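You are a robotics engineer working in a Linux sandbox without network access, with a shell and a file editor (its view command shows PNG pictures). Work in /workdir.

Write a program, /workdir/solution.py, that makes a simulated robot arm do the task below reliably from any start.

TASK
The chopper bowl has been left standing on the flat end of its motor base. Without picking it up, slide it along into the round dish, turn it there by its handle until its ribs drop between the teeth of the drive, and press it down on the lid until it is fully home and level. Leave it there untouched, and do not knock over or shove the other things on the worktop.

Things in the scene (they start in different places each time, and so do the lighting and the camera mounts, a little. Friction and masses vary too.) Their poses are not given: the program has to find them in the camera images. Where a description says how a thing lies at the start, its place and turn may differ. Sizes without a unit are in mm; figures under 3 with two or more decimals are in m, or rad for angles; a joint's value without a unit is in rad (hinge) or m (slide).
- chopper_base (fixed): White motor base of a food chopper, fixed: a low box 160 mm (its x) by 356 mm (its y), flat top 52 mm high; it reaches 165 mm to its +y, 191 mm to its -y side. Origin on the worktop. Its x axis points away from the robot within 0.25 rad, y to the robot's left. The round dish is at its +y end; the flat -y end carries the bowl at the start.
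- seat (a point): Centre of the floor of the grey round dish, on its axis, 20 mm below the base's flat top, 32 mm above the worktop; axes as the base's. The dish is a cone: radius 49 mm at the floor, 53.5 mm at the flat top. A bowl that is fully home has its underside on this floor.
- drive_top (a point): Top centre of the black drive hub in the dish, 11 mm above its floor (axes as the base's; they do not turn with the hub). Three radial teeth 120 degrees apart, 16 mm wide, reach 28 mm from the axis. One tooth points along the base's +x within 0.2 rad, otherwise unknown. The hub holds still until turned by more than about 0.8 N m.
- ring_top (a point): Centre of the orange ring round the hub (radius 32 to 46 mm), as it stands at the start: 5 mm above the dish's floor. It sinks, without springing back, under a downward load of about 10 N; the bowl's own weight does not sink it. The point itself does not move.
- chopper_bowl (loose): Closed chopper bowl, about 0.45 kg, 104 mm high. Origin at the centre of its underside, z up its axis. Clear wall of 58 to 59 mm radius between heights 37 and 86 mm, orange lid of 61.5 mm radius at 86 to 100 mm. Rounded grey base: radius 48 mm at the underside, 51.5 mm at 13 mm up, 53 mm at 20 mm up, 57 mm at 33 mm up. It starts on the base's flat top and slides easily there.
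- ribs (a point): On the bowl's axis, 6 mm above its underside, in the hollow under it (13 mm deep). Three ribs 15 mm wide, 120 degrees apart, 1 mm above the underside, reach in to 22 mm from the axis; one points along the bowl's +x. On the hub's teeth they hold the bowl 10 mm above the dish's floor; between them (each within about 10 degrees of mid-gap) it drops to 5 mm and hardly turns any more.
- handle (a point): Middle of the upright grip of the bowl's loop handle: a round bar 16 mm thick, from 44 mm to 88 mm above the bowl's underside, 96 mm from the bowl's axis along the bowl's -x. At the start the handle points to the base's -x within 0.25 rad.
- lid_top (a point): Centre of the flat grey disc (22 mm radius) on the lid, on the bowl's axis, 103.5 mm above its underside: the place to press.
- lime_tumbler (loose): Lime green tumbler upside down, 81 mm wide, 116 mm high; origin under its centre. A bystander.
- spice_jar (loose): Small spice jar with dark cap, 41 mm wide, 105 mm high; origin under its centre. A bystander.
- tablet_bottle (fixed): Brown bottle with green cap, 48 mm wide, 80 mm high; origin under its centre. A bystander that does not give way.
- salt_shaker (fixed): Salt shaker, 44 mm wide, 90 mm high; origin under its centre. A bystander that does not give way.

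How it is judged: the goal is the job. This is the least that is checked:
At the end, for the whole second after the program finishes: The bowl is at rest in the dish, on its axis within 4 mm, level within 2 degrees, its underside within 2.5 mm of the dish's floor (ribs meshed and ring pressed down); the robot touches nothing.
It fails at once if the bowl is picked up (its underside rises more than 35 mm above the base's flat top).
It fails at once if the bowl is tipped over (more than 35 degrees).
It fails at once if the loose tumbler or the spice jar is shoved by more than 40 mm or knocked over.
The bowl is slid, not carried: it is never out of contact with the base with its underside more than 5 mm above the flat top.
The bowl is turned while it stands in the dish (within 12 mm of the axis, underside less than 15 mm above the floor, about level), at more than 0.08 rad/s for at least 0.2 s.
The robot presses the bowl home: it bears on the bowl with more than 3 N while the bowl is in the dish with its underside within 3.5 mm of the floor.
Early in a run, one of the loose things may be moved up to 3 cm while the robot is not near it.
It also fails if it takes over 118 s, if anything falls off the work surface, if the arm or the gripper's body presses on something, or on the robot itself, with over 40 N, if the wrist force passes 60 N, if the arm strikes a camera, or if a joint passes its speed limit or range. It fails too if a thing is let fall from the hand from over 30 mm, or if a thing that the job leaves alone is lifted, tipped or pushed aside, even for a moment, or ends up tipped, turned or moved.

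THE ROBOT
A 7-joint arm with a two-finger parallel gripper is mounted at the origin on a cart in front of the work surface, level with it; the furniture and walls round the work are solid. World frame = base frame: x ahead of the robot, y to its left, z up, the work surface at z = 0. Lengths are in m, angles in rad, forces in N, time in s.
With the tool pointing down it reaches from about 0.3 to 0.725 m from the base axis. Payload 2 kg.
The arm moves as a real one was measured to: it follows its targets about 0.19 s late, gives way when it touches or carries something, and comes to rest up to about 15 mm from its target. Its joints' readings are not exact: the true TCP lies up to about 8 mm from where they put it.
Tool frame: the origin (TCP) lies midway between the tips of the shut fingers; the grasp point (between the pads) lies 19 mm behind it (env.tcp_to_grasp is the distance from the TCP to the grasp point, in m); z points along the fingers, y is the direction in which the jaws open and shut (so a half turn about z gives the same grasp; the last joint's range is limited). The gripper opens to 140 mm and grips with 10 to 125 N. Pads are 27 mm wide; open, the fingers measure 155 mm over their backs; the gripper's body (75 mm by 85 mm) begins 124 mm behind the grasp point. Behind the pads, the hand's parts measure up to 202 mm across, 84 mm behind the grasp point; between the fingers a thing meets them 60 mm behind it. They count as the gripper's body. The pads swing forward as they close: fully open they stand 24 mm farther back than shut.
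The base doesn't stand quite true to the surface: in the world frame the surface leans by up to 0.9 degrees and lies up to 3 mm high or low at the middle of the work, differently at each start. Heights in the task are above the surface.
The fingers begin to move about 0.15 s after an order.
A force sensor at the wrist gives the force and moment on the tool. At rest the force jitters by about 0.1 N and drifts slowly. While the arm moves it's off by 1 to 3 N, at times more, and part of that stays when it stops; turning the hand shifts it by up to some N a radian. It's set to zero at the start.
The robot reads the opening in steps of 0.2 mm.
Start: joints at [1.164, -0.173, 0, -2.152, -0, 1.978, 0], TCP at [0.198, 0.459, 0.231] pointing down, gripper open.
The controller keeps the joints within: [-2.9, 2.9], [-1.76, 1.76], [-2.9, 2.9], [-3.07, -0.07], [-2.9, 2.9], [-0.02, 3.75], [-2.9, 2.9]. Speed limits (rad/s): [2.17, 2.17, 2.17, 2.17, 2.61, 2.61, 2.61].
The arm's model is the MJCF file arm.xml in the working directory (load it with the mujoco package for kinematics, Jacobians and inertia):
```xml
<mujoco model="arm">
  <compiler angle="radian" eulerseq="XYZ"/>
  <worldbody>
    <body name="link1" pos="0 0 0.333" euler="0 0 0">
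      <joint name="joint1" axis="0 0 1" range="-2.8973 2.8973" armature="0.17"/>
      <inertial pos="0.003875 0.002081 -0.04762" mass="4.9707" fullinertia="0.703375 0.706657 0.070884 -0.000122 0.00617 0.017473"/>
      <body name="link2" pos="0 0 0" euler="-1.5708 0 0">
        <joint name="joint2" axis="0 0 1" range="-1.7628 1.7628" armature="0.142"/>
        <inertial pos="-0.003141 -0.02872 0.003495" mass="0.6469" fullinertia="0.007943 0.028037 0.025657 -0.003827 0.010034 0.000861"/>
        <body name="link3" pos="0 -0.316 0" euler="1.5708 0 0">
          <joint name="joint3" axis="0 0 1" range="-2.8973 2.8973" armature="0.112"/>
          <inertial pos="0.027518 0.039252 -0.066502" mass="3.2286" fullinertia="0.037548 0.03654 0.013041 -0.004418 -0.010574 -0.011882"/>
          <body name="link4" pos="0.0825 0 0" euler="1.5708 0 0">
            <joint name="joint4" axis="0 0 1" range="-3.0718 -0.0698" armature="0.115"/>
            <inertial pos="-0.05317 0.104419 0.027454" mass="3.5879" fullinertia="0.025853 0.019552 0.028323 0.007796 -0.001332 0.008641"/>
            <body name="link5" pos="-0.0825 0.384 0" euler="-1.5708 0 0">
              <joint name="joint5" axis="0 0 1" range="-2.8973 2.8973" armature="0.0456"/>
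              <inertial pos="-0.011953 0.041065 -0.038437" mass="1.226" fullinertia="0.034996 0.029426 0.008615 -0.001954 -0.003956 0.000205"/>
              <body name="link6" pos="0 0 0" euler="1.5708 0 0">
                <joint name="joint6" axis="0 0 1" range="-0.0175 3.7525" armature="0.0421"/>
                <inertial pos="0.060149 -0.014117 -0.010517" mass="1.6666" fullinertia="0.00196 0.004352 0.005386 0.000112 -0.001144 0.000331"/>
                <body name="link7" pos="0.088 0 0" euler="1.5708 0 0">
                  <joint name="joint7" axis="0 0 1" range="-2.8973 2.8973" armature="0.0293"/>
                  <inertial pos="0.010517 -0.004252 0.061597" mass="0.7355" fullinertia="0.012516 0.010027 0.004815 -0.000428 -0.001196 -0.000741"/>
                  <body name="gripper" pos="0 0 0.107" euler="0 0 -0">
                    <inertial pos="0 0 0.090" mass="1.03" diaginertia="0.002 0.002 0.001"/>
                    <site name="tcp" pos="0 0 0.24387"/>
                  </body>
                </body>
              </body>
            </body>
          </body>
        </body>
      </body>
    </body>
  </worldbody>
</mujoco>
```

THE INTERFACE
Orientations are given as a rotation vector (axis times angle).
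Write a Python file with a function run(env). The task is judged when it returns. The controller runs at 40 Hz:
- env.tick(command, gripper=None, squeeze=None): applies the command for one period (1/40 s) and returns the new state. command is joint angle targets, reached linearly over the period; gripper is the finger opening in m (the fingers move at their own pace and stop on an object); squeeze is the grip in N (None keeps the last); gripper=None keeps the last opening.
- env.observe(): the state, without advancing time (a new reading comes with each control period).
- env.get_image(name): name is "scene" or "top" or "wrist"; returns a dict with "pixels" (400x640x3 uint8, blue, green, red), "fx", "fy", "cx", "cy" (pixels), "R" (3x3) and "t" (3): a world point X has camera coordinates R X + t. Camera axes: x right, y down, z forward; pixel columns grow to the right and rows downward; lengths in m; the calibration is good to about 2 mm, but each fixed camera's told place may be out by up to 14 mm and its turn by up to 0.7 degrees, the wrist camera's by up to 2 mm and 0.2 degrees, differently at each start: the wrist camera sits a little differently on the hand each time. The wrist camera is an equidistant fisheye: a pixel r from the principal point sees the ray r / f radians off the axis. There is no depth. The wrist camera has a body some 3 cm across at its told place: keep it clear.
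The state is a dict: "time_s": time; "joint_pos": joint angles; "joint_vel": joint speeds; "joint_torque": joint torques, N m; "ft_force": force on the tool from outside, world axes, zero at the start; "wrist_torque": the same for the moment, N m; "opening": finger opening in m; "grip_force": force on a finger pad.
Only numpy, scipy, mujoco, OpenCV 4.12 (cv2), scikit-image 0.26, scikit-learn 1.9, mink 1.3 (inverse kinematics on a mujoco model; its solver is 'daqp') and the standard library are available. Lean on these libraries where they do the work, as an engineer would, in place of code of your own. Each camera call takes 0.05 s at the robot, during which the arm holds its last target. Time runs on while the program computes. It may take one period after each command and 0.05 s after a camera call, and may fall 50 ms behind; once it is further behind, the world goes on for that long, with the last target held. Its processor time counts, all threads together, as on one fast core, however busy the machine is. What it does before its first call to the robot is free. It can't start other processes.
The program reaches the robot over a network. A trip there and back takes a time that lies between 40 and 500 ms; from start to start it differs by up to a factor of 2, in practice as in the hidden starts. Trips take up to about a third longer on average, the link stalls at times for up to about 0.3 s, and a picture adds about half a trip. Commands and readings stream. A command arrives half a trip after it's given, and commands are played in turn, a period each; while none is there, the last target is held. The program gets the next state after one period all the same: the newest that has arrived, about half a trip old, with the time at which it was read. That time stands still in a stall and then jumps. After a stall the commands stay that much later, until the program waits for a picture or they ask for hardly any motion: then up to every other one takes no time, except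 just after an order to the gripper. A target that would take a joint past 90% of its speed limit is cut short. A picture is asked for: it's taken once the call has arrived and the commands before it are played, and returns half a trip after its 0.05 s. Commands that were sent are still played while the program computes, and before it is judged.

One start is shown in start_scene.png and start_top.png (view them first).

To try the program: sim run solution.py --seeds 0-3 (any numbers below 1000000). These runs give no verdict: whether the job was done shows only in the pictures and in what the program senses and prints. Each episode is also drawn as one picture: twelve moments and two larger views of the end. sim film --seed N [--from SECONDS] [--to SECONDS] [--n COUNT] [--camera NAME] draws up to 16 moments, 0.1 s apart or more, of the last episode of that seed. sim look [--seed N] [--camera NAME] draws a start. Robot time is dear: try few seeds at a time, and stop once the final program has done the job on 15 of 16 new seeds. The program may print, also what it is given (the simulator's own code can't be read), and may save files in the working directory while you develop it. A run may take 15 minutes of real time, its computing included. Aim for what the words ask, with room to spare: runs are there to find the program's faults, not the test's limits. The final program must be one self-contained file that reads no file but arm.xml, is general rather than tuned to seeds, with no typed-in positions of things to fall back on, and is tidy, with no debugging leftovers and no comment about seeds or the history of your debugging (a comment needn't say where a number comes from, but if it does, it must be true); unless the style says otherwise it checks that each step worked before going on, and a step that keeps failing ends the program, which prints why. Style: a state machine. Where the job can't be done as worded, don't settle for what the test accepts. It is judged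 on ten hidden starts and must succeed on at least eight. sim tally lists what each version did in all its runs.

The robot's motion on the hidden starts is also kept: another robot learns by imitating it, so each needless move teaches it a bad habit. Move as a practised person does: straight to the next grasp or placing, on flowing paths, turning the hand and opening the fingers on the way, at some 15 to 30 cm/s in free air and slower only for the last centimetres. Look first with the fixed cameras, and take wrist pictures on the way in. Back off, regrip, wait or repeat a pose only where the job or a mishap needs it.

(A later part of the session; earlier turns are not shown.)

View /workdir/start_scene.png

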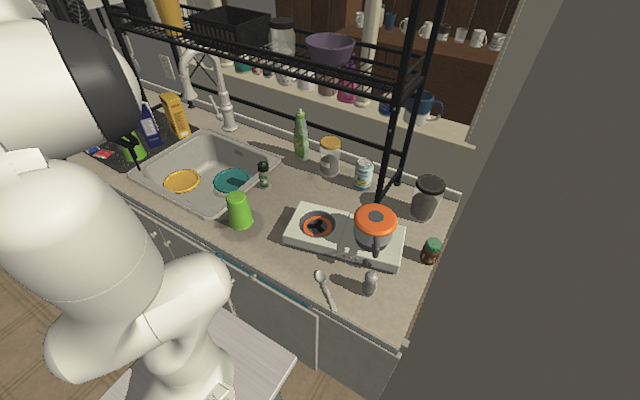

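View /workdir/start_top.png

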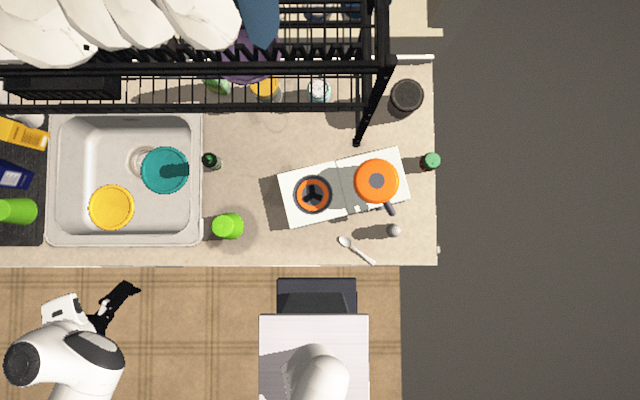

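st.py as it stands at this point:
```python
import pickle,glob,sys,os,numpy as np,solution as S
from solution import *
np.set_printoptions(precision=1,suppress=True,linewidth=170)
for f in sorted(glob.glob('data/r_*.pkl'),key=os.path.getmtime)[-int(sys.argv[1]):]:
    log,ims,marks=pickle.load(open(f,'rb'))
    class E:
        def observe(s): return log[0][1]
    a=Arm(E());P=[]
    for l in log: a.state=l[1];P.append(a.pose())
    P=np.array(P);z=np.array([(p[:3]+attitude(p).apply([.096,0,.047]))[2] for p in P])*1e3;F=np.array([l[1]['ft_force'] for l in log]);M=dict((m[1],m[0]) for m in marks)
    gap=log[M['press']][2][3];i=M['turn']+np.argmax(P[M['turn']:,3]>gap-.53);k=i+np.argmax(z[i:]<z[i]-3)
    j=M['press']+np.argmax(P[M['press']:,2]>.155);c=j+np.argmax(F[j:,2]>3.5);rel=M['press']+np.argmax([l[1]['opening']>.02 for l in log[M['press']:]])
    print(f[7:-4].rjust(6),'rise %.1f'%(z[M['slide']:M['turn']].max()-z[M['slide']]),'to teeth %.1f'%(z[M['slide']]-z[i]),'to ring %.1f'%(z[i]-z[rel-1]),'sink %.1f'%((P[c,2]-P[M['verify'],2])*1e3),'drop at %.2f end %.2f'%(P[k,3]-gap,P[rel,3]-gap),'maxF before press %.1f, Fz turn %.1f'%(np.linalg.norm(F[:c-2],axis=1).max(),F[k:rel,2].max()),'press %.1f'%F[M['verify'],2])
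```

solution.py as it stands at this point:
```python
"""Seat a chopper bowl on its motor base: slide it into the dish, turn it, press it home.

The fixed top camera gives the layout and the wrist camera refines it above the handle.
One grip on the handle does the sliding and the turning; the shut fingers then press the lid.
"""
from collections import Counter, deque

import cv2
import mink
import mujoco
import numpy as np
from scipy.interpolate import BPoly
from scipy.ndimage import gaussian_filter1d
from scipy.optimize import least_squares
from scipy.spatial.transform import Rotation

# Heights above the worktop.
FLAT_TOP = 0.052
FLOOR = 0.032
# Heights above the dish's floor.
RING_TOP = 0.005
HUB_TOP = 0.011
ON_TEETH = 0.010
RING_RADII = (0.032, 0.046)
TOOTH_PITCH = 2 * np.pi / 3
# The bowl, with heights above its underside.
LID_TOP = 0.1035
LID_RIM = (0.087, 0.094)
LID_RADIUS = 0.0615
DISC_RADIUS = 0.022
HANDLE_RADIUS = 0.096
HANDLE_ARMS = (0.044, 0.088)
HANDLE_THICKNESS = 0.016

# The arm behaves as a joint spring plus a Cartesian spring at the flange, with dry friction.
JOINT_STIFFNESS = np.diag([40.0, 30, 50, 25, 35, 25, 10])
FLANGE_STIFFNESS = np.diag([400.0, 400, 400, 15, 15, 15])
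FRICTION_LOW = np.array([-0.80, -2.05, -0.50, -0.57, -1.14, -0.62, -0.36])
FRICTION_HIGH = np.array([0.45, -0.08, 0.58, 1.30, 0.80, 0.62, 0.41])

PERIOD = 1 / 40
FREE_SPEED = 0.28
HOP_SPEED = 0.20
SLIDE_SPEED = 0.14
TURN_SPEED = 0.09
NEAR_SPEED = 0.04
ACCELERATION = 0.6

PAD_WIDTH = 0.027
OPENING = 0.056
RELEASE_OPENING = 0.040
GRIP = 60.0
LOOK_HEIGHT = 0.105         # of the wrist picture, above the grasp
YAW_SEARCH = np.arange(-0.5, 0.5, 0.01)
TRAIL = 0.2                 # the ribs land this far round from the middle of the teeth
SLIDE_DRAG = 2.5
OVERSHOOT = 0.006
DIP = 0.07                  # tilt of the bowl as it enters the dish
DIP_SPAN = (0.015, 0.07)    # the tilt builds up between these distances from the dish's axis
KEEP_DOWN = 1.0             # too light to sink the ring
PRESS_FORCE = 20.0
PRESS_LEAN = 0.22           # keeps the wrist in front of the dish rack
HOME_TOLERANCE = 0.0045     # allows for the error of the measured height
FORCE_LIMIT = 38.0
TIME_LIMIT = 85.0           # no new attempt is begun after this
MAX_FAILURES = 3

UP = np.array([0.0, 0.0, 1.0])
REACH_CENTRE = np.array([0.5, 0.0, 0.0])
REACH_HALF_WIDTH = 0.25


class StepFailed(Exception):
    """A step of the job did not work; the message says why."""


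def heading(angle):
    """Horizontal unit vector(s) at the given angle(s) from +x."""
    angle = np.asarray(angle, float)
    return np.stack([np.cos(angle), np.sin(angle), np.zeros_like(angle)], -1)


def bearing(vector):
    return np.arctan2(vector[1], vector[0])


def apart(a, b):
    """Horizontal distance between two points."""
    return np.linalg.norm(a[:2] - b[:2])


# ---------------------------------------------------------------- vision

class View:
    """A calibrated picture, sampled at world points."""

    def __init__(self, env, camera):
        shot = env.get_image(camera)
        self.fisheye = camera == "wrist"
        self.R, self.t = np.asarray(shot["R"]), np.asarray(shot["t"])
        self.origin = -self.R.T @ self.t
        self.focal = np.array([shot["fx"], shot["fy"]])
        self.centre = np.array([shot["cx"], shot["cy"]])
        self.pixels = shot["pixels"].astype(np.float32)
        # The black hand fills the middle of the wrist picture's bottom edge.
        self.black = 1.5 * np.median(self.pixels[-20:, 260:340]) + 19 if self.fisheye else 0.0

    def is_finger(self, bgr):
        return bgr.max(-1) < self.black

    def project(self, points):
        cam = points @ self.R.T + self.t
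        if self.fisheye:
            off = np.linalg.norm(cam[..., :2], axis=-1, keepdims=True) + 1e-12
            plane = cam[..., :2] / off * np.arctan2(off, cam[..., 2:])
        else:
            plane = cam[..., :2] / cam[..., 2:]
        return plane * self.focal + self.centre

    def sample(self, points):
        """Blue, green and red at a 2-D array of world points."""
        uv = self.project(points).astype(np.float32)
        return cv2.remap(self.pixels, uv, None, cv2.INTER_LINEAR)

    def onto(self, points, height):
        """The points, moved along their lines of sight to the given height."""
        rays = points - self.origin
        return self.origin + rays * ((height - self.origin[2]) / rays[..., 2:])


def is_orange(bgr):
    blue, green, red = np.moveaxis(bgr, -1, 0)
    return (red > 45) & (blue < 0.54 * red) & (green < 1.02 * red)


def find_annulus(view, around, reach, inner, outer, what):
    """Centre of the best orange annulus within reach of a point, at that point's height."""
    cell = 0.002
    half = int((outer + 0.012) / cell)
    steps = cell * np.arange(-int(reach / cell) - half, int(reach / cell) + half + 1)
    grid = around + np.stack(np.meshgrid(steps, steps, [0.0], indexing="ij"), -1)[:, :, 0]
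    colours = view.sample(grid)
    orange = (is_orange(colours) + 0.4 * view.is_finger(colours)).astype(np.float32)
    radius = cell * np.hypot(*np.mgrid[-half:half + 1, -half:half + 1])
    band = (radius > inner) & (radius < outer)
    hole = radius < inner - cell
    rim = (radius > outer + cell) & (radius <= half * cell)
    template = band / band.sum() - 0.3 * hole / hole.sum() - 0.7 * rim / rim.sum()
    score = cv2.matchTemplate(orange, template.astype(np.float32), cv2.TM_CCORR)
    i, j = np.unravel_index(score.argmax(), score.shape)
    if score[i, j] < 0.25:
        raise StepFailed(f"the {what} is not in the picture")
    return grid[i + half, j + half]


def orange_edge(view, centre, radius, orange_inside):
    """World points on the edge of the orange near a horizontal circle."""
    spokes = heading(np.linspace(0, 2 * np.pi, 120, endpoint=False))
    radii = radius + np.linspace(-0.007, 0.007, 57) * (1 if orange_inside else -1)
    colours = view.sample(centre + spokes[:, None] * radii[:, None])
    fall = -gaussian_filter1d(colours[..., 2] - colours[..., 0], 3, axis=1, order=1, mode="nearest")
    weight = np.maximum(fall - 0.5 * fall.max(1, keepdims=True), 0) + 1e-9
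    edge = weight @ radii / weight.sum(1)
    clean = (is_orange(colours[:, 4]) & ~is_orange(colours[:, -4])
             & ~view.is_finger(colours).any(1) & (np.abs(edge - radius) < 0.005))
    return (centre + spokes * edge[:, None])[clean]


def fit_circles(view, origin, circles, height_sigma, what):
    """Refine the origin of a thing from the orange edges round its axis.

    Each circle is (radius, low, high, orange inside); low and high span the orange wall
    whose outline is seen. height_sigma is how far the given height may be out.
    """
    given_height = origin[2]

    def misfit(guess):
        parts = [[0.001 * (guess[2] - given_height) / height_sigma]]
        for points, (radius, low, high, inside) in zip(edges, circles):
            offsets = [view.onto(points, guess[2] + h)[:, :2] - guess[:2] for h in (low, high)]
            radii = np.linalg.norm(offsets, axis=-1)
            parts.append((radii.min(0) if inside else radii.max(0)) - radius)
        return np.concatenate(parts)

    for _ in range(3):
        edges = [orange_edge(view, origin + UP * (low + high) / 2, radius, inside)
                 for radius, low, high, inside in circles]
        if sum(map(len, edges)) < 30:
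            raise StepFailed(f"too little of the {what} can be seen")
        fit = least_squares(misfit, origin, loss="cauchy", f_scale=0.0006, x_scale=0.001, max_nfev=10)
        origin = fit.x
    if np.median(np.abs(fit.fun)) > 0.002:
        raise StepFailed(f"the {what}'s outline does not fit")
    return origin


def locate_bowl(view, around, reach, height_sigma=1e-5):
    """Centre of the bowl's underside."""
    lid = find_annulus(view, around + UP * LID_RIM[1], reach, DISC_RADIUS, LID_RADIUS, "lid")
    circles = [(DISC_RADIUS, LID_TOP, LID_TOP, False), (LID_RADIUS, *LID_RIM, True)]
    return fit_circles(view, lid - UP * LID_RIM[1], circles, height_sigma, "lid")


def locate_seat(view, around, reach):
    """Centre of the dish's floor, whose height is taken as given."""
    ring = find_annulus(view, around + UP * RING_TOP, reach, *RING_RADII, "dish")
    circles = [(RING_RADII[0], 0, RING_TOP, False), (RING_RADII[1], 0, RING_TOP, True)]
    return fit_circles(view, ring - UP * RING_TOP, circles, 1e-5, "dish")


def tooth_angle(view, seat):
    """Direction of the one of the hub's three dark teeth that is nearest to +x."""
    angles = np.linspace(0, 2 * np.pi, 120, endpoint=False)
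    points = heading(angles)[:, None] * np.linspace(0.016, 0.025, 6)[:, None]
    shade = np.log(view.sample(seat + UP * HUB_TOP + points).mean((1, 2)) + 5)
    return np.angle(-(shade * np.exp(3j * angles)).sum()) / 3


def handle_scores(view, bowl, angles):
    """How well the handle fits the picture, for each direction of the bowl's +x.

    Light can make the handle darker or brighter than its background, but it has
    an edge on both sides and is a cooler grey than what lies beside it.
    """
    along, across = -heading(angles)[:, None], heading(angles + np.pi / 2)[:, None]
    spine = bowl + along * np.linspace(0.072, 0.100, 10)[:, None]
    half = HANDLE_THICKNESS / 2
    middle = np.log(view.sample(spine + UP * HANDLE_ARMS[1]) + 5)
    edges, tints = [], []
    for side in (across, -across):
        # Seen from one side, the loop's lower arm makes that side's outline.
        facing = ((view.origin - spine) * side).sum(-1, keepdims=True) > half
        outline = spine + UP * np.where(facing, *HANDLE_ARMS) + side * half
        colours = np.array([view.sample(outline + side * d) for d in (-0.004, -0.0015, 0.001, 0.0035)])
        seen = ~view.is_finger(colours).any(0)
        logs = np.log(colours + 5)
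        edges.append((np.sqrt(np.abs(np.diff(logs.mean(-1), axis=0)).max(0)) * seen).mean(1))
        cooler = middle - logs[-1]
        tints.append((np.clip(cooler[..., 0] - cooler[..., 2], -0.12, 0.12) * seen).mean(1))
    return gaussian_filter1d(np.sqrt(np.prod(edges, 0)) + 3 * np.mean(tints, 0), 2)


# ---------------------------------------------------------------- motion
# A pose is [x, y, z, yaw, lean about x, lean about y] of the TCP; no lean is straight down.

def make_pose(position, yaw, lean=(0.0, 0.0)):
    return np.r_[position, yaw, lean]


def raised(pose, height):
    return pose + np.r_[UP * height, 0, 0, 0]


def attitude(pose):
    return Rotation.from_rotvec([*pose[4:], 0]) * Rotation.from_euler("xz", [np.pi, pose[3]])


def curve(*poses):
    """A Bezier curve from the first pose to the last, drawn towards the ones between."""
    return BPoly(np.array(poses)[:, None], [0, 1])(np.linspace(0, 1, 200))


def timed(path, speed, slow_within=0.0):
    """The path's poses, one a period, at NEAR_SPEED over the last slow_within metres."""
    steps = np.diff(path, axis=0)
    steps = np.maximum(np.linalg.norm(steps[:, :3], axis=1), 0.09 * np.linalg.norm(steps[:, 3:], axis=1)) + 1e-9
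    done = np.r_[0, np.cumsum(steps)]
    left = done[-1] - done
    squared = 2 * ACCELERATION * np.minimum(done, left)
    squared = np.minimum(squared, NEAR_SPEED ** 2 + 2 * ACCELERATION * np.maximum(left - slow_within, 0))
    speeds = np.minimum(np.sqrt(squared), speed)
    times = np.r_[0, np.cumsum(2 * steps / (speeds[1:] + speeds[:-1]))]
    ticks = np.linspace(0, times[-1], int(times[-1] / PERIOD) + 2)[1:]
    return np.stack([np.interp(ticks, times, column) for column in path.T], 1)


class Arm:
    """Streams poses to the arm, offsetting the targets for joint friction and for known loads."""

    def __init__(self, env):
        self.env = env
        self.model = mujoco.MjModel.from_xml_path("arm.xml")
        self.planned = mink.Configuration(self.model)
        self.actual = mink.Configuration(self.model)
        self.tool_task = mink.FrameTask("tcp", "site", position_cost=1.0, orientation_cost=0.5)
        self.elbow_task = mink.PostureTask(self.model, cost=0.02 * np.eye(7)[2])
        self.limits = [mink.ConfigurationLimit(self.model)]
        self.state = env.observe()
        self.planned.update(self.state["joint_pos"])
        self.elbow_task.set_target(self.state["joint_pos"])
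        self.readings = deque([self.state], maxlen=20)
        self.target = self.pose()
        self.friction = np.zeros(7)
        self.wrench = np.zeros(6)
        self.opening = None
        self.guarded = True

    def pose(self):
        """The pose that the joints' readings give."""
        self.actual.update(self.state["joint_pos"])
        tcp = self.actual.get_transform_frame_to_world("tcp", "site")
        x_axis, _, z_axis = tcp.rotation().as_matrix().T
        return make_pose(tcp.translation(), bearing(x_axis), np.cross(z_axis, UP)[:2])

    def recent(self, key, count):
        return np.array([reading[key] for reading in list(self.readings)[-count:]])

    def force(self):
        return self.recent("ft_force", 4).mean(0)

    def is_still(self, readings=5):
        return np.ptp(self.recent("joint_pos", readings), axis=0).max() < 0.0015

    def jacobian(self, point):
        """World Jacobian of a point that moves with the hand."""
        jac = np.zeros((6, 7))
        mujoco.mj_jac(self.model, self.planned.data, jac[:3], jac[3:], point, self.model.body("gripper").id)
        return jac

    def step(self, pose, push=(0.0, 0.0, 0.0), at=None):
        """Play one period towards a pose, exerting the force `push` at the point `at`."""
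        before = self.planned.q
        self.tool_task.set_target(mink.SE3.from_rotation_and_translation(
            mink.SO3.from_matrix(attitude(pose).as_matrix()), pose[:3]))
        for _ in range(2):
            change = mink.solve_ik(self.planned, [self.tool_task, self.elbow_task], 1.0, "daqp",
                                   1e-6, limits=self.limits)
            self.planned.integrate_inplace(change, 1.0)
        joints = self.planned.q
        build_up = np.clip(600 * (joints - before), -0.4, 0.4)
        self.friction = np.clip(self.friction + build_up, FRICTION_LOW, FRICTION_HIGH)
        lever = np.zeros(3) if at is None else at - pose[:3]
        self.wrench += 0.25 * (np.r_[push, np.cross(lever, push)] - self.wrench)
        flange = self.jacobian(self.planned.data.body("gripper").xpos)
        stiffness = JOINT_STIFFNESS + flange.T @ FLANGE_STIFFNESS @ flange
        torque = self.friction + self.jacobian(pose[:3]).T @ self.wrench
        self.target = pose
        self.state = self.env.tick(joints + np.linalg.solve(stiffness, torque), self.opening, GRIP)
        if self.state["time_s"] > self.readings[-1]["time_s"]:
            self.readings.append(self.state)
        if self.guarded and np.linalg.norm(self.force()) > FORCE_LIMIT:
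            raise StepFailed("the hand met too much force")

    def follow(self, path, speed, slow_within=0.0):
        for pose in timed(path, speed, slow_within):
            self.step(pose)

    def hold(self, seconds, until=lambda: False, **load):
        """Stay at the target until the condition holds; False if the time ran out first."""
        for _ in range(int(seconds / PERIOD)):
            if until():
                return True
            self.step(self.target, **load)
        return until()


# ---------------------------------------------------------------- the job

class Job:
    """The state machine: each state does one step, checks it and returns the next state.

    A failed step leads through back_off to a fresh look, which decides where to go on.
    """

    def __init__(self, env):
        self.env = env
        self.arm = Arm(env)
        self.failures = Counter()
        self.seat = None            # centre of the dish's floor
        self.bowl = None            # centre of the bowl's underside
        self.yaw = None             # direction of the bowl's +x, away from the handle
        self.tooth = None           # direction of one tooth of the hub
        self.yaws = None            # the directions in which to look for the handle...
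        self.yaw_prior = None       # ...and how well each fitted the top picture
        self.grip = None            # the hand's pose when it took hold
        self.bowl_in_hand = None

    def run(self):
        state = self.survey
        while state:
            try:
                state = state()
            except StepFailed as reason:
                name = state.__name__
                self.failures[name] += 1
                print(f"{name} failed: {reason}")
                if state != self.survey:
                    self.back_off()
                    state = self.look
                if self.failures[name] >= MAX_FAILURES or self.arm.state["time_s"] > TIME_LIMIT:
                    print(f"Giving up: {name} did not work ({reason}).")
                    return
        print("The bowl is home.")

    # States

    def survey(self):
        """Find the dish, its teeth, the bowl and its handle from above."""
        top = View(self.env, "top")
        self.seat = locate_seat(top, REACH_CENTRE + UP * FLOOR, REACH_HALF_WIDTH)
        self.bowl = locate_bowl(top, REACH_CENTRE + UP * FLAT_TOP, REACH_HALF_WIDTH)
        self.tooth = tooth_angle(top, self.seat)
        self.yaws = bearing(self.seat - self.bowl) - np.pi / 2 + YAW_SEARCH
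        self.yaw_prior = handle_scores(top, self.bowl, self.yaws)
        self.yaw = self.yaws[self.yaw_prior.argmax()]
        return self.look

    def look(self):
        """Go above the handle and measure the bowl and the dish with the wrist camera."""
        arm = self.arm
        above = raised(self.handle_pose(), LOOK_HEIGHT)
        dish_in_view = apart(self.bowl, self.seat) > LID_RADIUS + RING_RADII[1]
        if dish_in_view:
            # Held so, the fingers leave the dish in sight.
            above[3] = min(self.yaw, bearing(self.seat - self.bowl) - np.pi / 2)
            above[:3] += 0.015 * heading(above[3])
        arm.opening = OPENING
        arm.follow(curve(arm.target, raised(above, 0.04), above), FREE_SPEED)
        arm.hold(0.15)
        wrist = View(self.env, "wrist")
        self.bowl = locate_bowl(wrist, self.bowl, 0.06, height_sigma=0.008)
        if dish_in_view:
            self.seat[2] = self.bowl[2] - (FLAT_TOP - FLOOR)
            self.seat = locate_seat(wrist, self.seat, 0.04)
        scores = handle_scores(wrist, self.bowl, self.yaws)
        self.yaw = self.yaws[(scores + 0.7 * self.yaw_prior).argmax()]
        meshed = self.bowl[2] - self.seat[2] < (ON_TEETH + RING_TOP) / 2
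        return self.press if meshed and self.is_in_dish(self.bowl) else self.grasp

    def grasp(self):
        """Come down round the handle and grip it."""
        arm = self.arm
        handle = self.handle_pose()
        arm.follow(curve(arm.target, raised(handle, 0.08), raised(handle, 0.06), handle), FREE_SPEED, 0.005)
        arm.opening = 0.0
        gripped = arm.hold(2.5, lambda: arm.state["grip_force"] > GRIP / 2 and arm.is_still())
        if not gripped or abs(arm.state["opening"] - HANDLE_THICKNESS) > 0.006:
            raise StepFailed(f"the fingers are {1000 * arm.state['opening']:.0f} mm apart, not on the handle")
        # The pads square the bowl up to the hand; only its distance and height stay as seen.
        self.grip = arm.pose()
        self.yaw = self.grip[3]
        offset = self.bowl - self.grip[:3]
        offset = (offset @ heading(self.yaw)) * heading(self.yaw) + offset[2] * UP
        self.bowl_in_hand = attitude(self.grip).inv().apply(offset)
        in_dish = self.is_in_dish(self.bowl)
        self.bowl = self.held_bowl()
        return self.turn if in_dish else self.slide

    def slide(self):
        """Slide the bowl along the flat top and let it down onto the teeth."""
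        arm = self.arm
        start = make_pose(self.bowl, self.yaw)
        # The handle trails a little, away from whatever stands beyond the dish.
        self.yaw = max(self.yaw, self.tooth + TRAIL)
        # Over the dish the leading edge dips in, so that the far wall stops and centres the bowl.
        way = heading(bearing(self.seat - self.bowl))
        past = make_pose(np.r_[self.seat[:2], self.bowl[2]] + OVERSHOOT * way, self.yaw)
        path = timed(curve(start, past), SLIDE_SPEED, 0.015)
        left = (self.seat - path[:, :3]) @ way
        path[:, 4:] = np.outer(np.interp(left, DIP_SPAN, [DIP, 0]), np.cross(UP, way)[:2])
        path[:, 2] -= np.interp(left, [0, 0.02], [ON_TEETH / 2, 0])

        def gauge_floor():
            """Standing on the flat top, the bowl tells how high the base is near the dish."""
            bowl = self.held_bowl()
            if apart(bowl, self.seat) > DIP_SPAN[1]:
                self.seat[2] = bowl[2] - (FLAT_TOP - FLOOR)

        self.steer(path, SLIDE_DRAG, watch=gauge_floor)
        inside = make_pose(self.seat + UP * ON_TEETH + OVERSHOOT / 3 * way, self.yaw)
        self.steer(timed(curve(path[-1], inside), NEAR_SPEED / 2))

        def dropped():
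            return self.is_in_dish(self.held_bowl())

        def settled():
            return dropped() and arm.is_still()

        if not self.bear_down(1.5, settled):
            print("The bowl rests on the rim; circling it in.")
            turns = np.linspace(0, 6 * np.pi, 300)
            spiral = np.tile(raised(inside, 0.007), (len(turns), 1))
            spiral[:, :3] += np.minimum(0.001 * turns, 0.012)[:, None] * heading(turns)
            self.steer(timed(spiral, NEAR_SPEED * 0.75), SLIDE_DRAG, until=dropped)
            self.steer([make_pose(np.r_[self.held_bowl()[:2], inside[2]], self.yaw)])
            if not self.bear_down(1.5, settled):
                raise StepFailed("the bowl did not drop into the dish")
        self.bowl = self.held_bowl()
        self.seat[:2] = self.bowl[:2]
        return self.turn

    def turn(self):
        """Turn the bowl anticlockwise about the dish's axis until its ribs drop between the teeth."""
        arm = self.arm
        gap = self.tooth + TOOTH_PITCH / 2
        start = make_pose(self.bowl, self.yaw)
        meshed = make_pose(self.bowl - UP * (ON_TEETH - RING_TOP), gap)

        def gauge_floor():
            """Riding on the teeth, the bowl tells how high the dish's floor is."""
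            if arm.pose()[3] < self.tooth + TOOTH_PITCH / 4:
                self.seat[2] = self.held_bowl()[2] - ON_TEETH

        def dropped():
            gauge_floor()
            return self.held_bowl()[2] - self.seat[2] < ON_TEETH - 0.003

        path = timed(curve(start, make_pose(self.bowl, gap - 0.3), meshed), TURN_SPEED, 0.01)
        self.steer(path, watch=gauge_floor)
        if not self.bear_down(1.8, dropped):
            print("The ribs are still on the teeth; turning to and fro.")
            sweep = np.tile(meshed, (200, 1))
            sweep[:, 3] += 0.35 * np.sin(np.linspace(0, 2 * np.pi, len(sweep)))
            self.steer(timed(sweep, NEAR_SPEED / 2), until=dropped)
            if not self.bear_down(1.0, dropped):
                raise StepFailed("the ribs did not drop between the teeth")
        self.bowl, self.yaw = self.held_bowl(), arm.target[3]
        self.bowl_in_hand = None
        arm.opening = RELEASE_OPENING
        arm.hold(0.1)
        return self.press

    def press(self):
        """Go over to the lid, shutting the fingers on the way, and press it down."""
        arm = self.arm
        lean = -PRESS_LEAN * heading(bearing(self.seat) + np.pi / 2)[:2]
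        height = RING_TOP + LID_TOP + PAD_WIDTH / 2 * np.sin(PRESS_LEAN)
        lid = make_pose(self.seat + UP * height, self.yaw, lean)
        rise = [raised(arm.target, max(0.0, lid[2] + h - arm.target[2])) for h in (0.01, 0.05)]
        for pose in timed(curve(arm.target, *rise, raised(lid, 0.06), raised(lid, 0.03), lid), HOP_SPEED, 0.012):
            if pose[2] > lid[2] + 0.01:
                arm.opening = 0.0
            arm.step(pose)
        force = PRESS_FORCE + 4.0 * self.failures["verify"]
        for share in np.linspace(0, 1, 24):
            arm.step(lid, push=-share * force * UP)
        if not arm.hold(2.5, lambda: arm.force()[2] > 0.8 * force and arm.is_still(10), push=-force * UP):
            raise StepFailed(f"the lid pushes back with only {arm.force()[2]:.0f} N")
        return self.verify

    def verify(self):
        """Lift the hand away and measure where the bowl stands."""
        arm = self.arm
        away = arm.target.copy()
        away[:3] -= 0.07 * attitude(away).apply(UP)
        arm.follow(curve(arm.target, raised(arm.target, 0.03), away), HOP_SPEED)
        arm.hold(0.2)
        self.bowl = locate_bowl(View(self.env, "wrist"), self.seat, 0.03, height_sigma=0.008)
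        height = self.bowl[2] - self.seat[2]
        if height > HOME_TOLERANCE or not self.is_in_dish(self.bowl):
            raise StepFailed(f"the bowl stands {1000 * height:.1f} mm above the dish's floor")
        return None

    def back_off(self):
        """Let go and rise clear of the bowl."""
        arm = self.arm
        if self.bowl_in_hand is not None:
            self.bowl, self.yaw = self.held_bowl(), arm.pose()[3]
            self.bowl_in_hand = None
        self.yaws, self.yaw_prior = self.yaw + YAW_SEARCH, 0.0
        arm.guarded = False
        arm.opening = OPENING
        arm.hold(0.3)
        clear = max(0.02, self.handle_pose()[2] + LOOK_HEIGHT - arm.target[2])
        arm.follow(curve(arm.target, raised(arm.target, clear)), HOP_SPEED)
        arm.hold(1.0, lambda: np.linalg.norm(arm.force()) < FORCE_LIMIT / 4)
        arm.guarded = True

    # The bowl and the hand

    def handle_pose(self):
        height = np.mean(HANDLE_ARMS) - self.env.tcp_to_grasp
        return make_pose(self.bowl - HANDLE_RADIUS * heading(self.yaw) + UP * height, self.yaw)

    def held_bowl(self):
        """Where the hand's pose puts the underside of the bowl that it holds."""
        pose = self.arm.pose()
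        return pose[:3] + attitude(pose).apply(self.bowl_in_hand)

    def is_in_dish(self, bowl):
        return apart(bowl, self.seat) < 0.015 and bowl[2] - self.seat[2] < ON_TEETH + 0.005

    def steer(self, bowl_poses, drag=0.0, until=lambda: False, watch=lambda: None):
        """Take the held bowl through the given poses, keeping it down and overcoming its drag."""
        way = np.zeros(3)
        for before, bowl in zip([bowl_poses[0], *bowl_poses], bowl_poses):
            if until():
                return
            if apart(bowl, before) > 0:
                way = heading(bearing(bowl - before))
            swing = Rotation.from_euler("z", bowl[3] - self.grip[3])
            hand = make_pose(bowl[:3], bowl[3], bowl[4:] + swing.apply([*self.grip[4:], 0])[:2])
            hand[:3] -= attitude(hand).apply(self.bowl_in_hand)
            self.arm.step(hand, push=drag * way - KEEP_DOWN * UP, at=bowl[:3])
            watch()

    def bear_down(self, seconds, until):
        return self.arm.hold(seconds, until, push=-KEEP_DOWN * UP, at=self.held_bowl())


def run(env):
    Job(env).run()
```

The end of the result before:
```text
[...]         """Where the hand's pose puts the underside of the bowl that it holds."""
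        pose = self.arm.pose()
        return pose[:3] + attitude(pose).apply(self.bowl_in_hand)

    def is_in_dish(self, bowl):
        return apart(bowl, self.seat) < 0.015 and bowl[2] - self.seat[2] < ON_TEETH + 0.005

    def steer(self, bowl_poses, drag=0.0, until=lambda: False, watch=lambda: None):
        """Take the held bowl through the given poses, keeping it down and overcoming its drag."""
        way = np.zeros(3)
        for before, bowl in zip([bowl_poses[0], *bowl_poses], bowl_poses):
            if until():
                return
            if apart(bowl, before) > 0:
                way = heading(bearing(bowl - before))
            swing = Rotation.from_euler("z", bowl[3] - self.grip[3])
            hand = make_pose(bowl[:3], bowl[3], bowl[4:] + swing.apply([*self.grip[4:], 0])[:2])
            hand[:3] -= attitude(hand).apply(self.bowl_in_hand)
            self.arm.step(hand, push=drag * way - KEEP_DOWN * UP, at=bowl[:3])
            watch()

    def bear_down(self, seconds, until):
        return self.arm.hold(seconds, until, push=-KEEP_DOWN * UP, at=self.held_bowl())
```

```bash
cd /workdir; python st.py 13; python - <<'E'
s=open('solution.py').read()
def rep(a,b):
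    global s
    assert s.count(a)==1,a
    s=s.replace(a,b)
rep("PRESS_FORCE = 20.0","PRESS_FORCE = 22.0\nTOUCH_FORCE = 3.5")
rep("HOME_TOLERANCE = 0.0045     # allows for the error of the measured height\n","")
rep("REACH_CENTRE = np.array([0.5, 0.0, 0.0])","# The top picture is searched over the square in front of the robot that the arm can reach.\nREACH_CENTRE = np.array([0.5, 0.0, 0.0])")
rep("maxlen=20","maxlen=160")
rep('''    def pose(self):
        """The pose that the joints' readings give."""
        self.actual.update(self.state["joint_pos"])''','''    def pose(self, reading=None):
        """The pose that the joints give, in the newest reading or an earlier one."""
        self.actual.update((reading or self.state)["joint_pos"])''')
rep("0.8 * force and","0.7 * force and")
rep('''N")
        return self.verify''','''N")
        touch = next((r for r in reversed(arm.readings) if r["ft_force"][2] < TOUCH_FORCE), None)
        self.sunk = max(self.sunk, arm.pose(touch)[2] - arm.pose()[2])
        return self.verify''')
rep('''        if height > HOME_TOLERANCE or not self.is_in_dish(self.bowl):
            raise StepFailed(f"the bowl stands {1000 * height:.1f} mm above the dish's floor")
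        return None''','''        found = f"the lid sank {1000 * self.sunk:.1f} mm and the bowl is seen {1000 * height:+.1f} mm off the floor"
        # The seen height can be 3 mm out, so it decides alone only if the ring was not felt to sink.
        limit = 0.006 if self.sunk > 0.8 * RING_TOP else 0.0025
        if height > limit or not self.is_in_dish(self.bowl):
            raise StepFailed(found)
        print(f"The bowl is home: {found}.")
        return None''')
rep('''                    return
        print("The bowl is home.")
''','''                    return
''')
rep('''        self.bowl_in_hand = None

    def run''','''        self.bowl_in_hand = None    # the bowl's underside in the hand's frame, while held
        self.sunk = 0.0             # how far the lid went down when pressed

    def run''')
rep("        build_up = np.clip","        # Each joint's friction builds up in the direction in which it is moved.\n        build_up = np.clip")
rep("    steps = np.maximum(np.linalg.norm(steps[:, :3], axis=1), 0.09 * np.linalg.norm(steps[:, 3:], axis=1)) + 1e-9\n",
"    # Turning counts as travel on a 9 cm radius.\n    steps = np.maximum(np.linalg.norm(steps[:, :3], axis=1), 0.09 * np.linalg.norm(steps[:, 3:], axis=1)) + 1e-9\n")
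open('solution.py','w').write(s)
E
python - <<'E'
import pickle,glob,solution as S
for f in sorted(glob.glob('/workdir/data/r_*.pkl')):
    log,ims,marks=pickle.load(open(f,'rb'));M=dict((m[1],m[0]) for m in marks)
    if 'verify' not in M: continue
    class E:
        def observe(s): return log[M['verify']-1][1]
    a=S.Arm(E());t=next(l[1] for l in reversed(log[:M['verify']]) if l[1]['ft_force'][2]<3.5);print(round((a.pose(t)[2]-a.pose()[2])*1e3,1),end=' ')
E
```

```text
  6708 rise 1.2 to teeth 8.6 to ring 5.4 sink 5.6 drop at -0.20 end -0.01 maxF before press 5.5, Fz turn 3.1 press 18.8
 12692 rise 1.3 to teeth 8.8 to ring 5.6 sink 5.7 drop at -0.16 end -0.00 maxF before press 5.8, Fz turn 3.2 press 20.5
  3751 rise 1.3 to teeth 8.3 to ring 5.8 sink 5.6 drop at -0.17 end -0.01 maxF before press 6.3, Fz turn 1.8 press 21.5
 32128 rise 0.5 to teeth 10.1 to ring 5.8 sink 5.9 drop at -0.20 end -0.01 maxF before press 6.4, Fz turn 2.8 press 20.3
  6545 rise 0.0 to teeth 10.3 to ring 5.6 sink 5.7 drop at -0.18 end -0.00 maxF before press 6.0, Fz turn 2.6 press 20.5
 11286 rise 0.0 to teeth 11.5 to ring 5.8 sink 5.6 drop at -0.19 end -0.01 maxF before press 6.7, Fz turn 3.6 press 18.9
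 26493 rise 2.2 to teeth 7.2 to ring 5.6 sink 5.6 drop at -0.17 end -0.00 maxF before press 6.5, Fz turn 1.6 press 19.2
  8596 rise 0.2 to teeth 10.2 to ring 6.2 sink 5.7 drop at -0.20 end -0.00 maxF before press 5.8, Fz turn 1.0 press 21.7
  7222 rise 0.0 to teeth 10.7 to ring 6.0 sink 5.8 drop at -0.18 end -0.00 maxF before press 5.1, Fz turn 1.8 press 22.1
  8257 rise 1.0 to teeth 9.0 to ring 5.9 sink 5.7 drop at -0.19 end -0.00 maxF before press 5.4, Fz turn -0.2 press 20.9
  9537 rise 0.1 to teeth 9.6 to ring 5.7 sink 5.5 drop at -0.01 end 0.01 maxF before press 11.3, Fz turn 5.5 press 20.7
 15191 rise 0.0 to teeth 10.6 to ring 5.3 sink 5.5 drop at -0.20 end -0.00 maxF before press 5.6, Fz turn 1.2 press 17.8
 20464 rise 106.4 to teeth 8.9 to ring 5.9 sink 5.8 drop at -0.17 end -0.00 maxF before press 5.2, Fz turn 4.0 press 19.9
6.0 5.7 5.5 5.8 5.8 6.0 5.7 6.2 6.3 5.7 5.8 6.6 5.7
```

```bash
cd /workdir; sim run solution.py --seeds 100-107
```

```text
seed 100: ran (15.31 s)
  peaks (forces smoothed over 0.04 s; joint_speed as a share of its limit): {'wrist_N': 24.56, 'joint_speed': 0.46}
  printed:
    The bowl is home: the lid sank 6.4 mm and the bowl is seen +3.4 mm off the floor.
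seed 101: ran (15.52 s)
  peaks (forces smoothed over 0.04 s; joint_speed as a share of its limit): {'wrist_N': 21.87, 'joint_speed': 0.41}
  printed:
    The bowl is home: the lid sank 5.9 mm and the bowl is seen +0.4 mm off the floor.
seed 102: ran (16.57 s)
  peaks (forces smoothed over 0.04 s; joint_speed as a share of its limit): {'wrist_N': 23.18, 'joint_speed': 0.45}
  printed:
    The bowl is home: the lid sank 6.0 mm and the bowl is seen -0.3 mm off the floor.
seed 103: ran (15.61 s)
  peaks (forces smoothed over 0.04 s; joint_speed as a share of its limit): {'wrist_N': 21.51, 'joint_speed': 0.42}
  printed:
    The bowl is home: the lid sank 6.2 mm and the bowl is seen -1.3 mm off the floor.
seed 104: ran (14.13 s)
  peaks (forces smoothed over 0.04 s; joint_speed as a share of its limit): {'wrist_N': 23.29, 'joint_speed': 0.46}
  printed:
    The bowl is home: the lid sank 6.3 mm and the bowl is seen +1.8 mm off the floor.
seed 105: ran (17.29 s)
  peaks (forces smoothed over 0.04 s; joint_speed as a share of its limit): {'wrist_N': 22.49, 'joint_speed': 0.45}
  printed:
    The bowl is home: the lid sank 6.4 mm and the bowl is seen -0.6 mm off the floor.
seed 106: ran (15.03 s)
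  peaks (forces smoothed over 0.04 s; joint_speed as a share of its limit): {'wrist_N': 21.24, 'joint_speed': 0.46}
  printed:
    The bowl is home: the lid sank 6.1 mm and the bowl is seen -0.7 mm off the floor.
seed 107: ran (15.43 s)
  peaks (forces smoothed over 0.04 s; joint_speed as a share of its limit): {'wrist_N': 22.78, 'joint_speed': 0.46}
  printed:
    The bowl is home: the lid sank 5.8 mm and the bowl is seen +0.2 mm off the floor.
seed 100 drawn, picture: /workdir/pics/film_34_100.png
seed 101 drawn, picture: /workdir/pics/film_34_101.png
seed 102 drawn, picture: /workdir/pics/film_34_102.png
seed 103 drawn, picture: /workdir/pics/film_34_103.png
seed 104 drawn, picture: /workdir/pics/film_34_104.png
seed 105 drawn, picture: /workdir/pics/film_34_105.png
seed 106 drawn, picture: /workdir/pics/film_34_106.png
seed 107 drawn, picture: /workdir/pics/film_34_107.png
8 run
```

View /workdir/pics/film_34_100.png

```bash
cd /workdir; sim run solution.py --seeds 108-115 | grep -v drawn; sim tally
```

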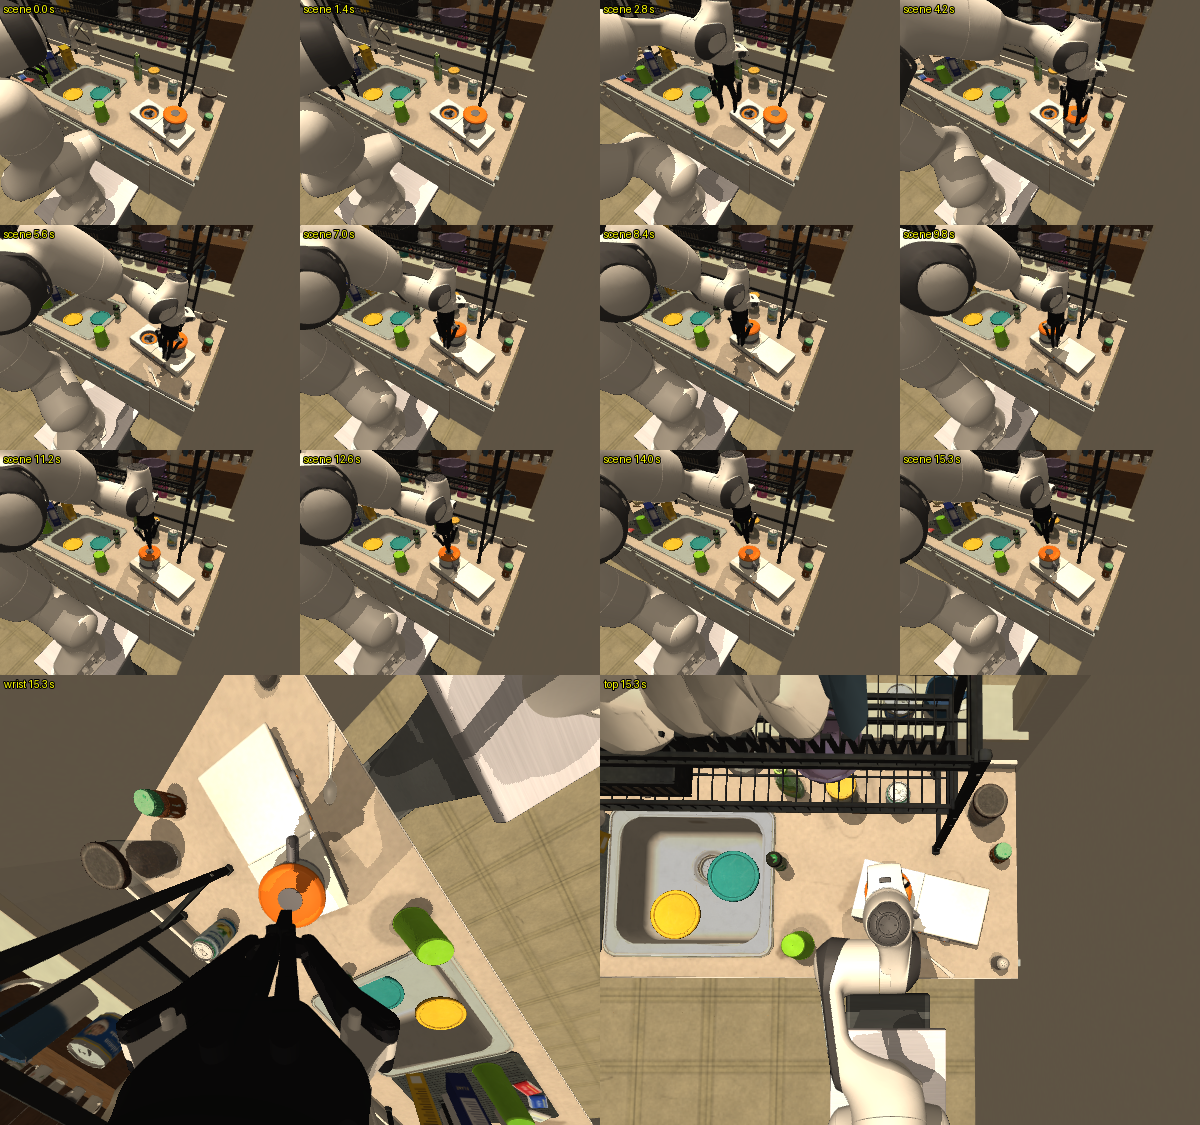

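```text
seed 108: ran (15.35 s)
  peaks (forces smoothed over 0.04 s; joint_speed as a share of its limit): {'wrist_N': 21.71, 'joint_speed': 0.45}
  printed:
    The bowl is home: the lid sank 5.9 mm and the bowl is seen -0.6 mm off the floor.
seed 109: ran (16.12 s)
  peaks (forces smoothed over 0.04 s; joint_speed as a share of its limit): {'wrist_N': 22.57, 'joint_speed': 0.45}
  printed:
    The bowl is home: the lid sank 5.8 mm and the bowl is seen +0.3 mm off the floor.
seed 110: ran (15.69 s)
  peaks (forces smoothed over 0.04 s; joint_speed as a share of its limit): {'wrist_N': 21.53, 'joint_speed': 0.44}
  printed:
    The bowl is home: the lid sank 6.1 mm and the bowl is seen +0.3 mm off the floor.
seed 111: ran (16.9 s)
  peaks (forces smoothed over 0.04 s; joint_speed as a share of its limit): {'wrist_N': 21.61, 'joint_speed': 0.44}
  printed:
    The bowl is home: the lid sank 6.1 mm and the bowl is seen -0.5 mm off the floor.
seed 112: ran (17.34 s)
  peaks (forces smoothed over 0.04 s; joint_speed as a share of its limit): {'wrist_N': 21.67, 'joint_speed': 0.45}
  printed:
    The bowl is home: the lid sank 6.0 mm and the bowl is seen -0.4 mm off the floor.
seed 113: ran (16.19 s)
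  peaks (forces smoothed over 0.04 s; joint_speed as a share of its limit): {'wrist_N': 20.38, 'joint_speed': 0.45}
  printed:
    The bowl is home: the lid sank 6.0 mm and the bowl is seen -2.2 mm off the floor.
seed 114: ran (15.12 s)
  peaks (forces smoothed over 0.04 s; joint_speed as a share of its limit): {'wrist_N': 22.64, 'joint_speed': 0.44}
  printed:
    The bowl is home: the lid sank 5.9 mm and the bowl is seen +1.5 mm off the floor.
seed 115: ran (16.48 s)
  peaks (forces smoothed over 0.04 s; joint_speed as a share of its limit): {'wrist_N': 23.08, 'joint_speed': 0.44}
  printed:
    The bowl is home: the lid sank 6.2 mm and the bowl is seen -0.3 mm off the floor.
8 run
version 1, cap.py: 6 runs, on seeds 0-5; peak wrist force 0 N, highest fall 0 mm, largest shift of a thing to be left alone 0 mm
version 2, ex1.py: 1 runs, on seeds 0; peak wrist force 1 N, highest fall 0 mm, largest shift of a thing to be left alone 0 mm
version 3, dev.py: 1 runs, on seeds 0; peak wrist force 21 N, highest fall 0 mm, largest shift of a thing to be left alone 0 mm
version 4, dev.py: 5 runs, on seeds 1-5; peak wrist force 29 N, highest fall 0 mm, largest shift of a thing to be left alone 0 mm
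version 5, dev.py: 6 runs, on seeds 1,4,6-9; peak wrist force 22 N, highest fall 0 mm, largest shift of a thing to be left alone 0 mm
version 6, dev.py: 4 runs, on seeds 1,4,7,10; peak wrist force 22 N, highest fall 0 mm, largest shift of a thing to be left alone 0 mm
version 7, f1.py: 1 runs, on seeds 11; peak wrist force 21 N, highest fall 0 mm, largest shift of a thing to be left alone 0 mm
version 8, f2.py: 1 runs, on seeds 12; peak wrist force 18 N, highest fall 0 mm, largest shift of a thing to be left alone 0 mm
version 9, f3.py: 1 runs, on seeds 13; peak wrist force 20 N, highest fall 0 mm, largest shift of a thing to be left alone 0 mm
version 10, solution.py as it stands: 16 runs, on seeds 100-115; peak wrist force 25 N, highest fall 0 mm, largest shift of a thing to be left alone 0 mm
```

```bash
cd /workdir; python - <<'E'
import cv2,glob,numpy as np
I=[]
for s in range(100,116):
    im=cv2.imread(glob.glob(f'pics/film_*_{s}.png')[0]);I.append(np.hstack([cv2.resize(im[500:640,980:1120],(240,240),interpolation=2),im[760:1000,170:410]]))
cv2.imwrite('pics/a.png',np.vstack([np.hstack(I[i:i+4]) for i in range(0,16,4)]))
E
grep -n -i -E "seed|debug|mark|pickle|open\(" solution.py; wc -l solution.py
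```

View /workdir/pics/a.png

```text
611 solution.py
```

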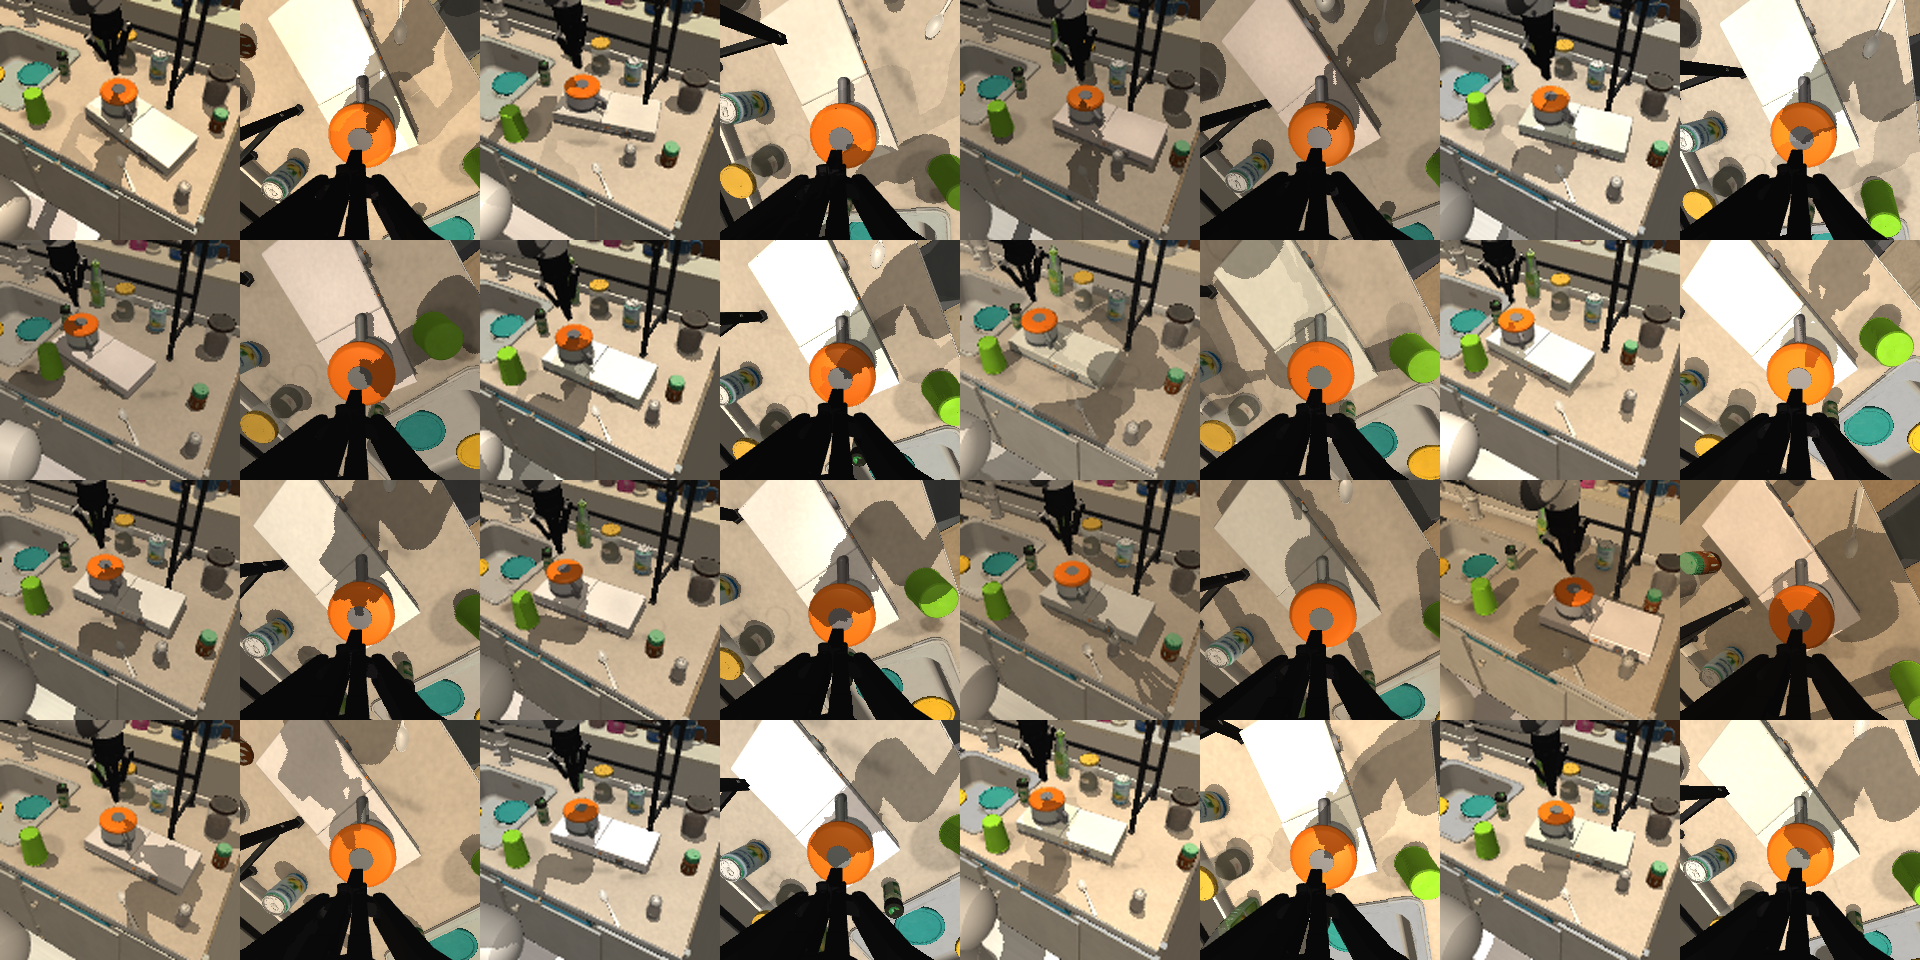

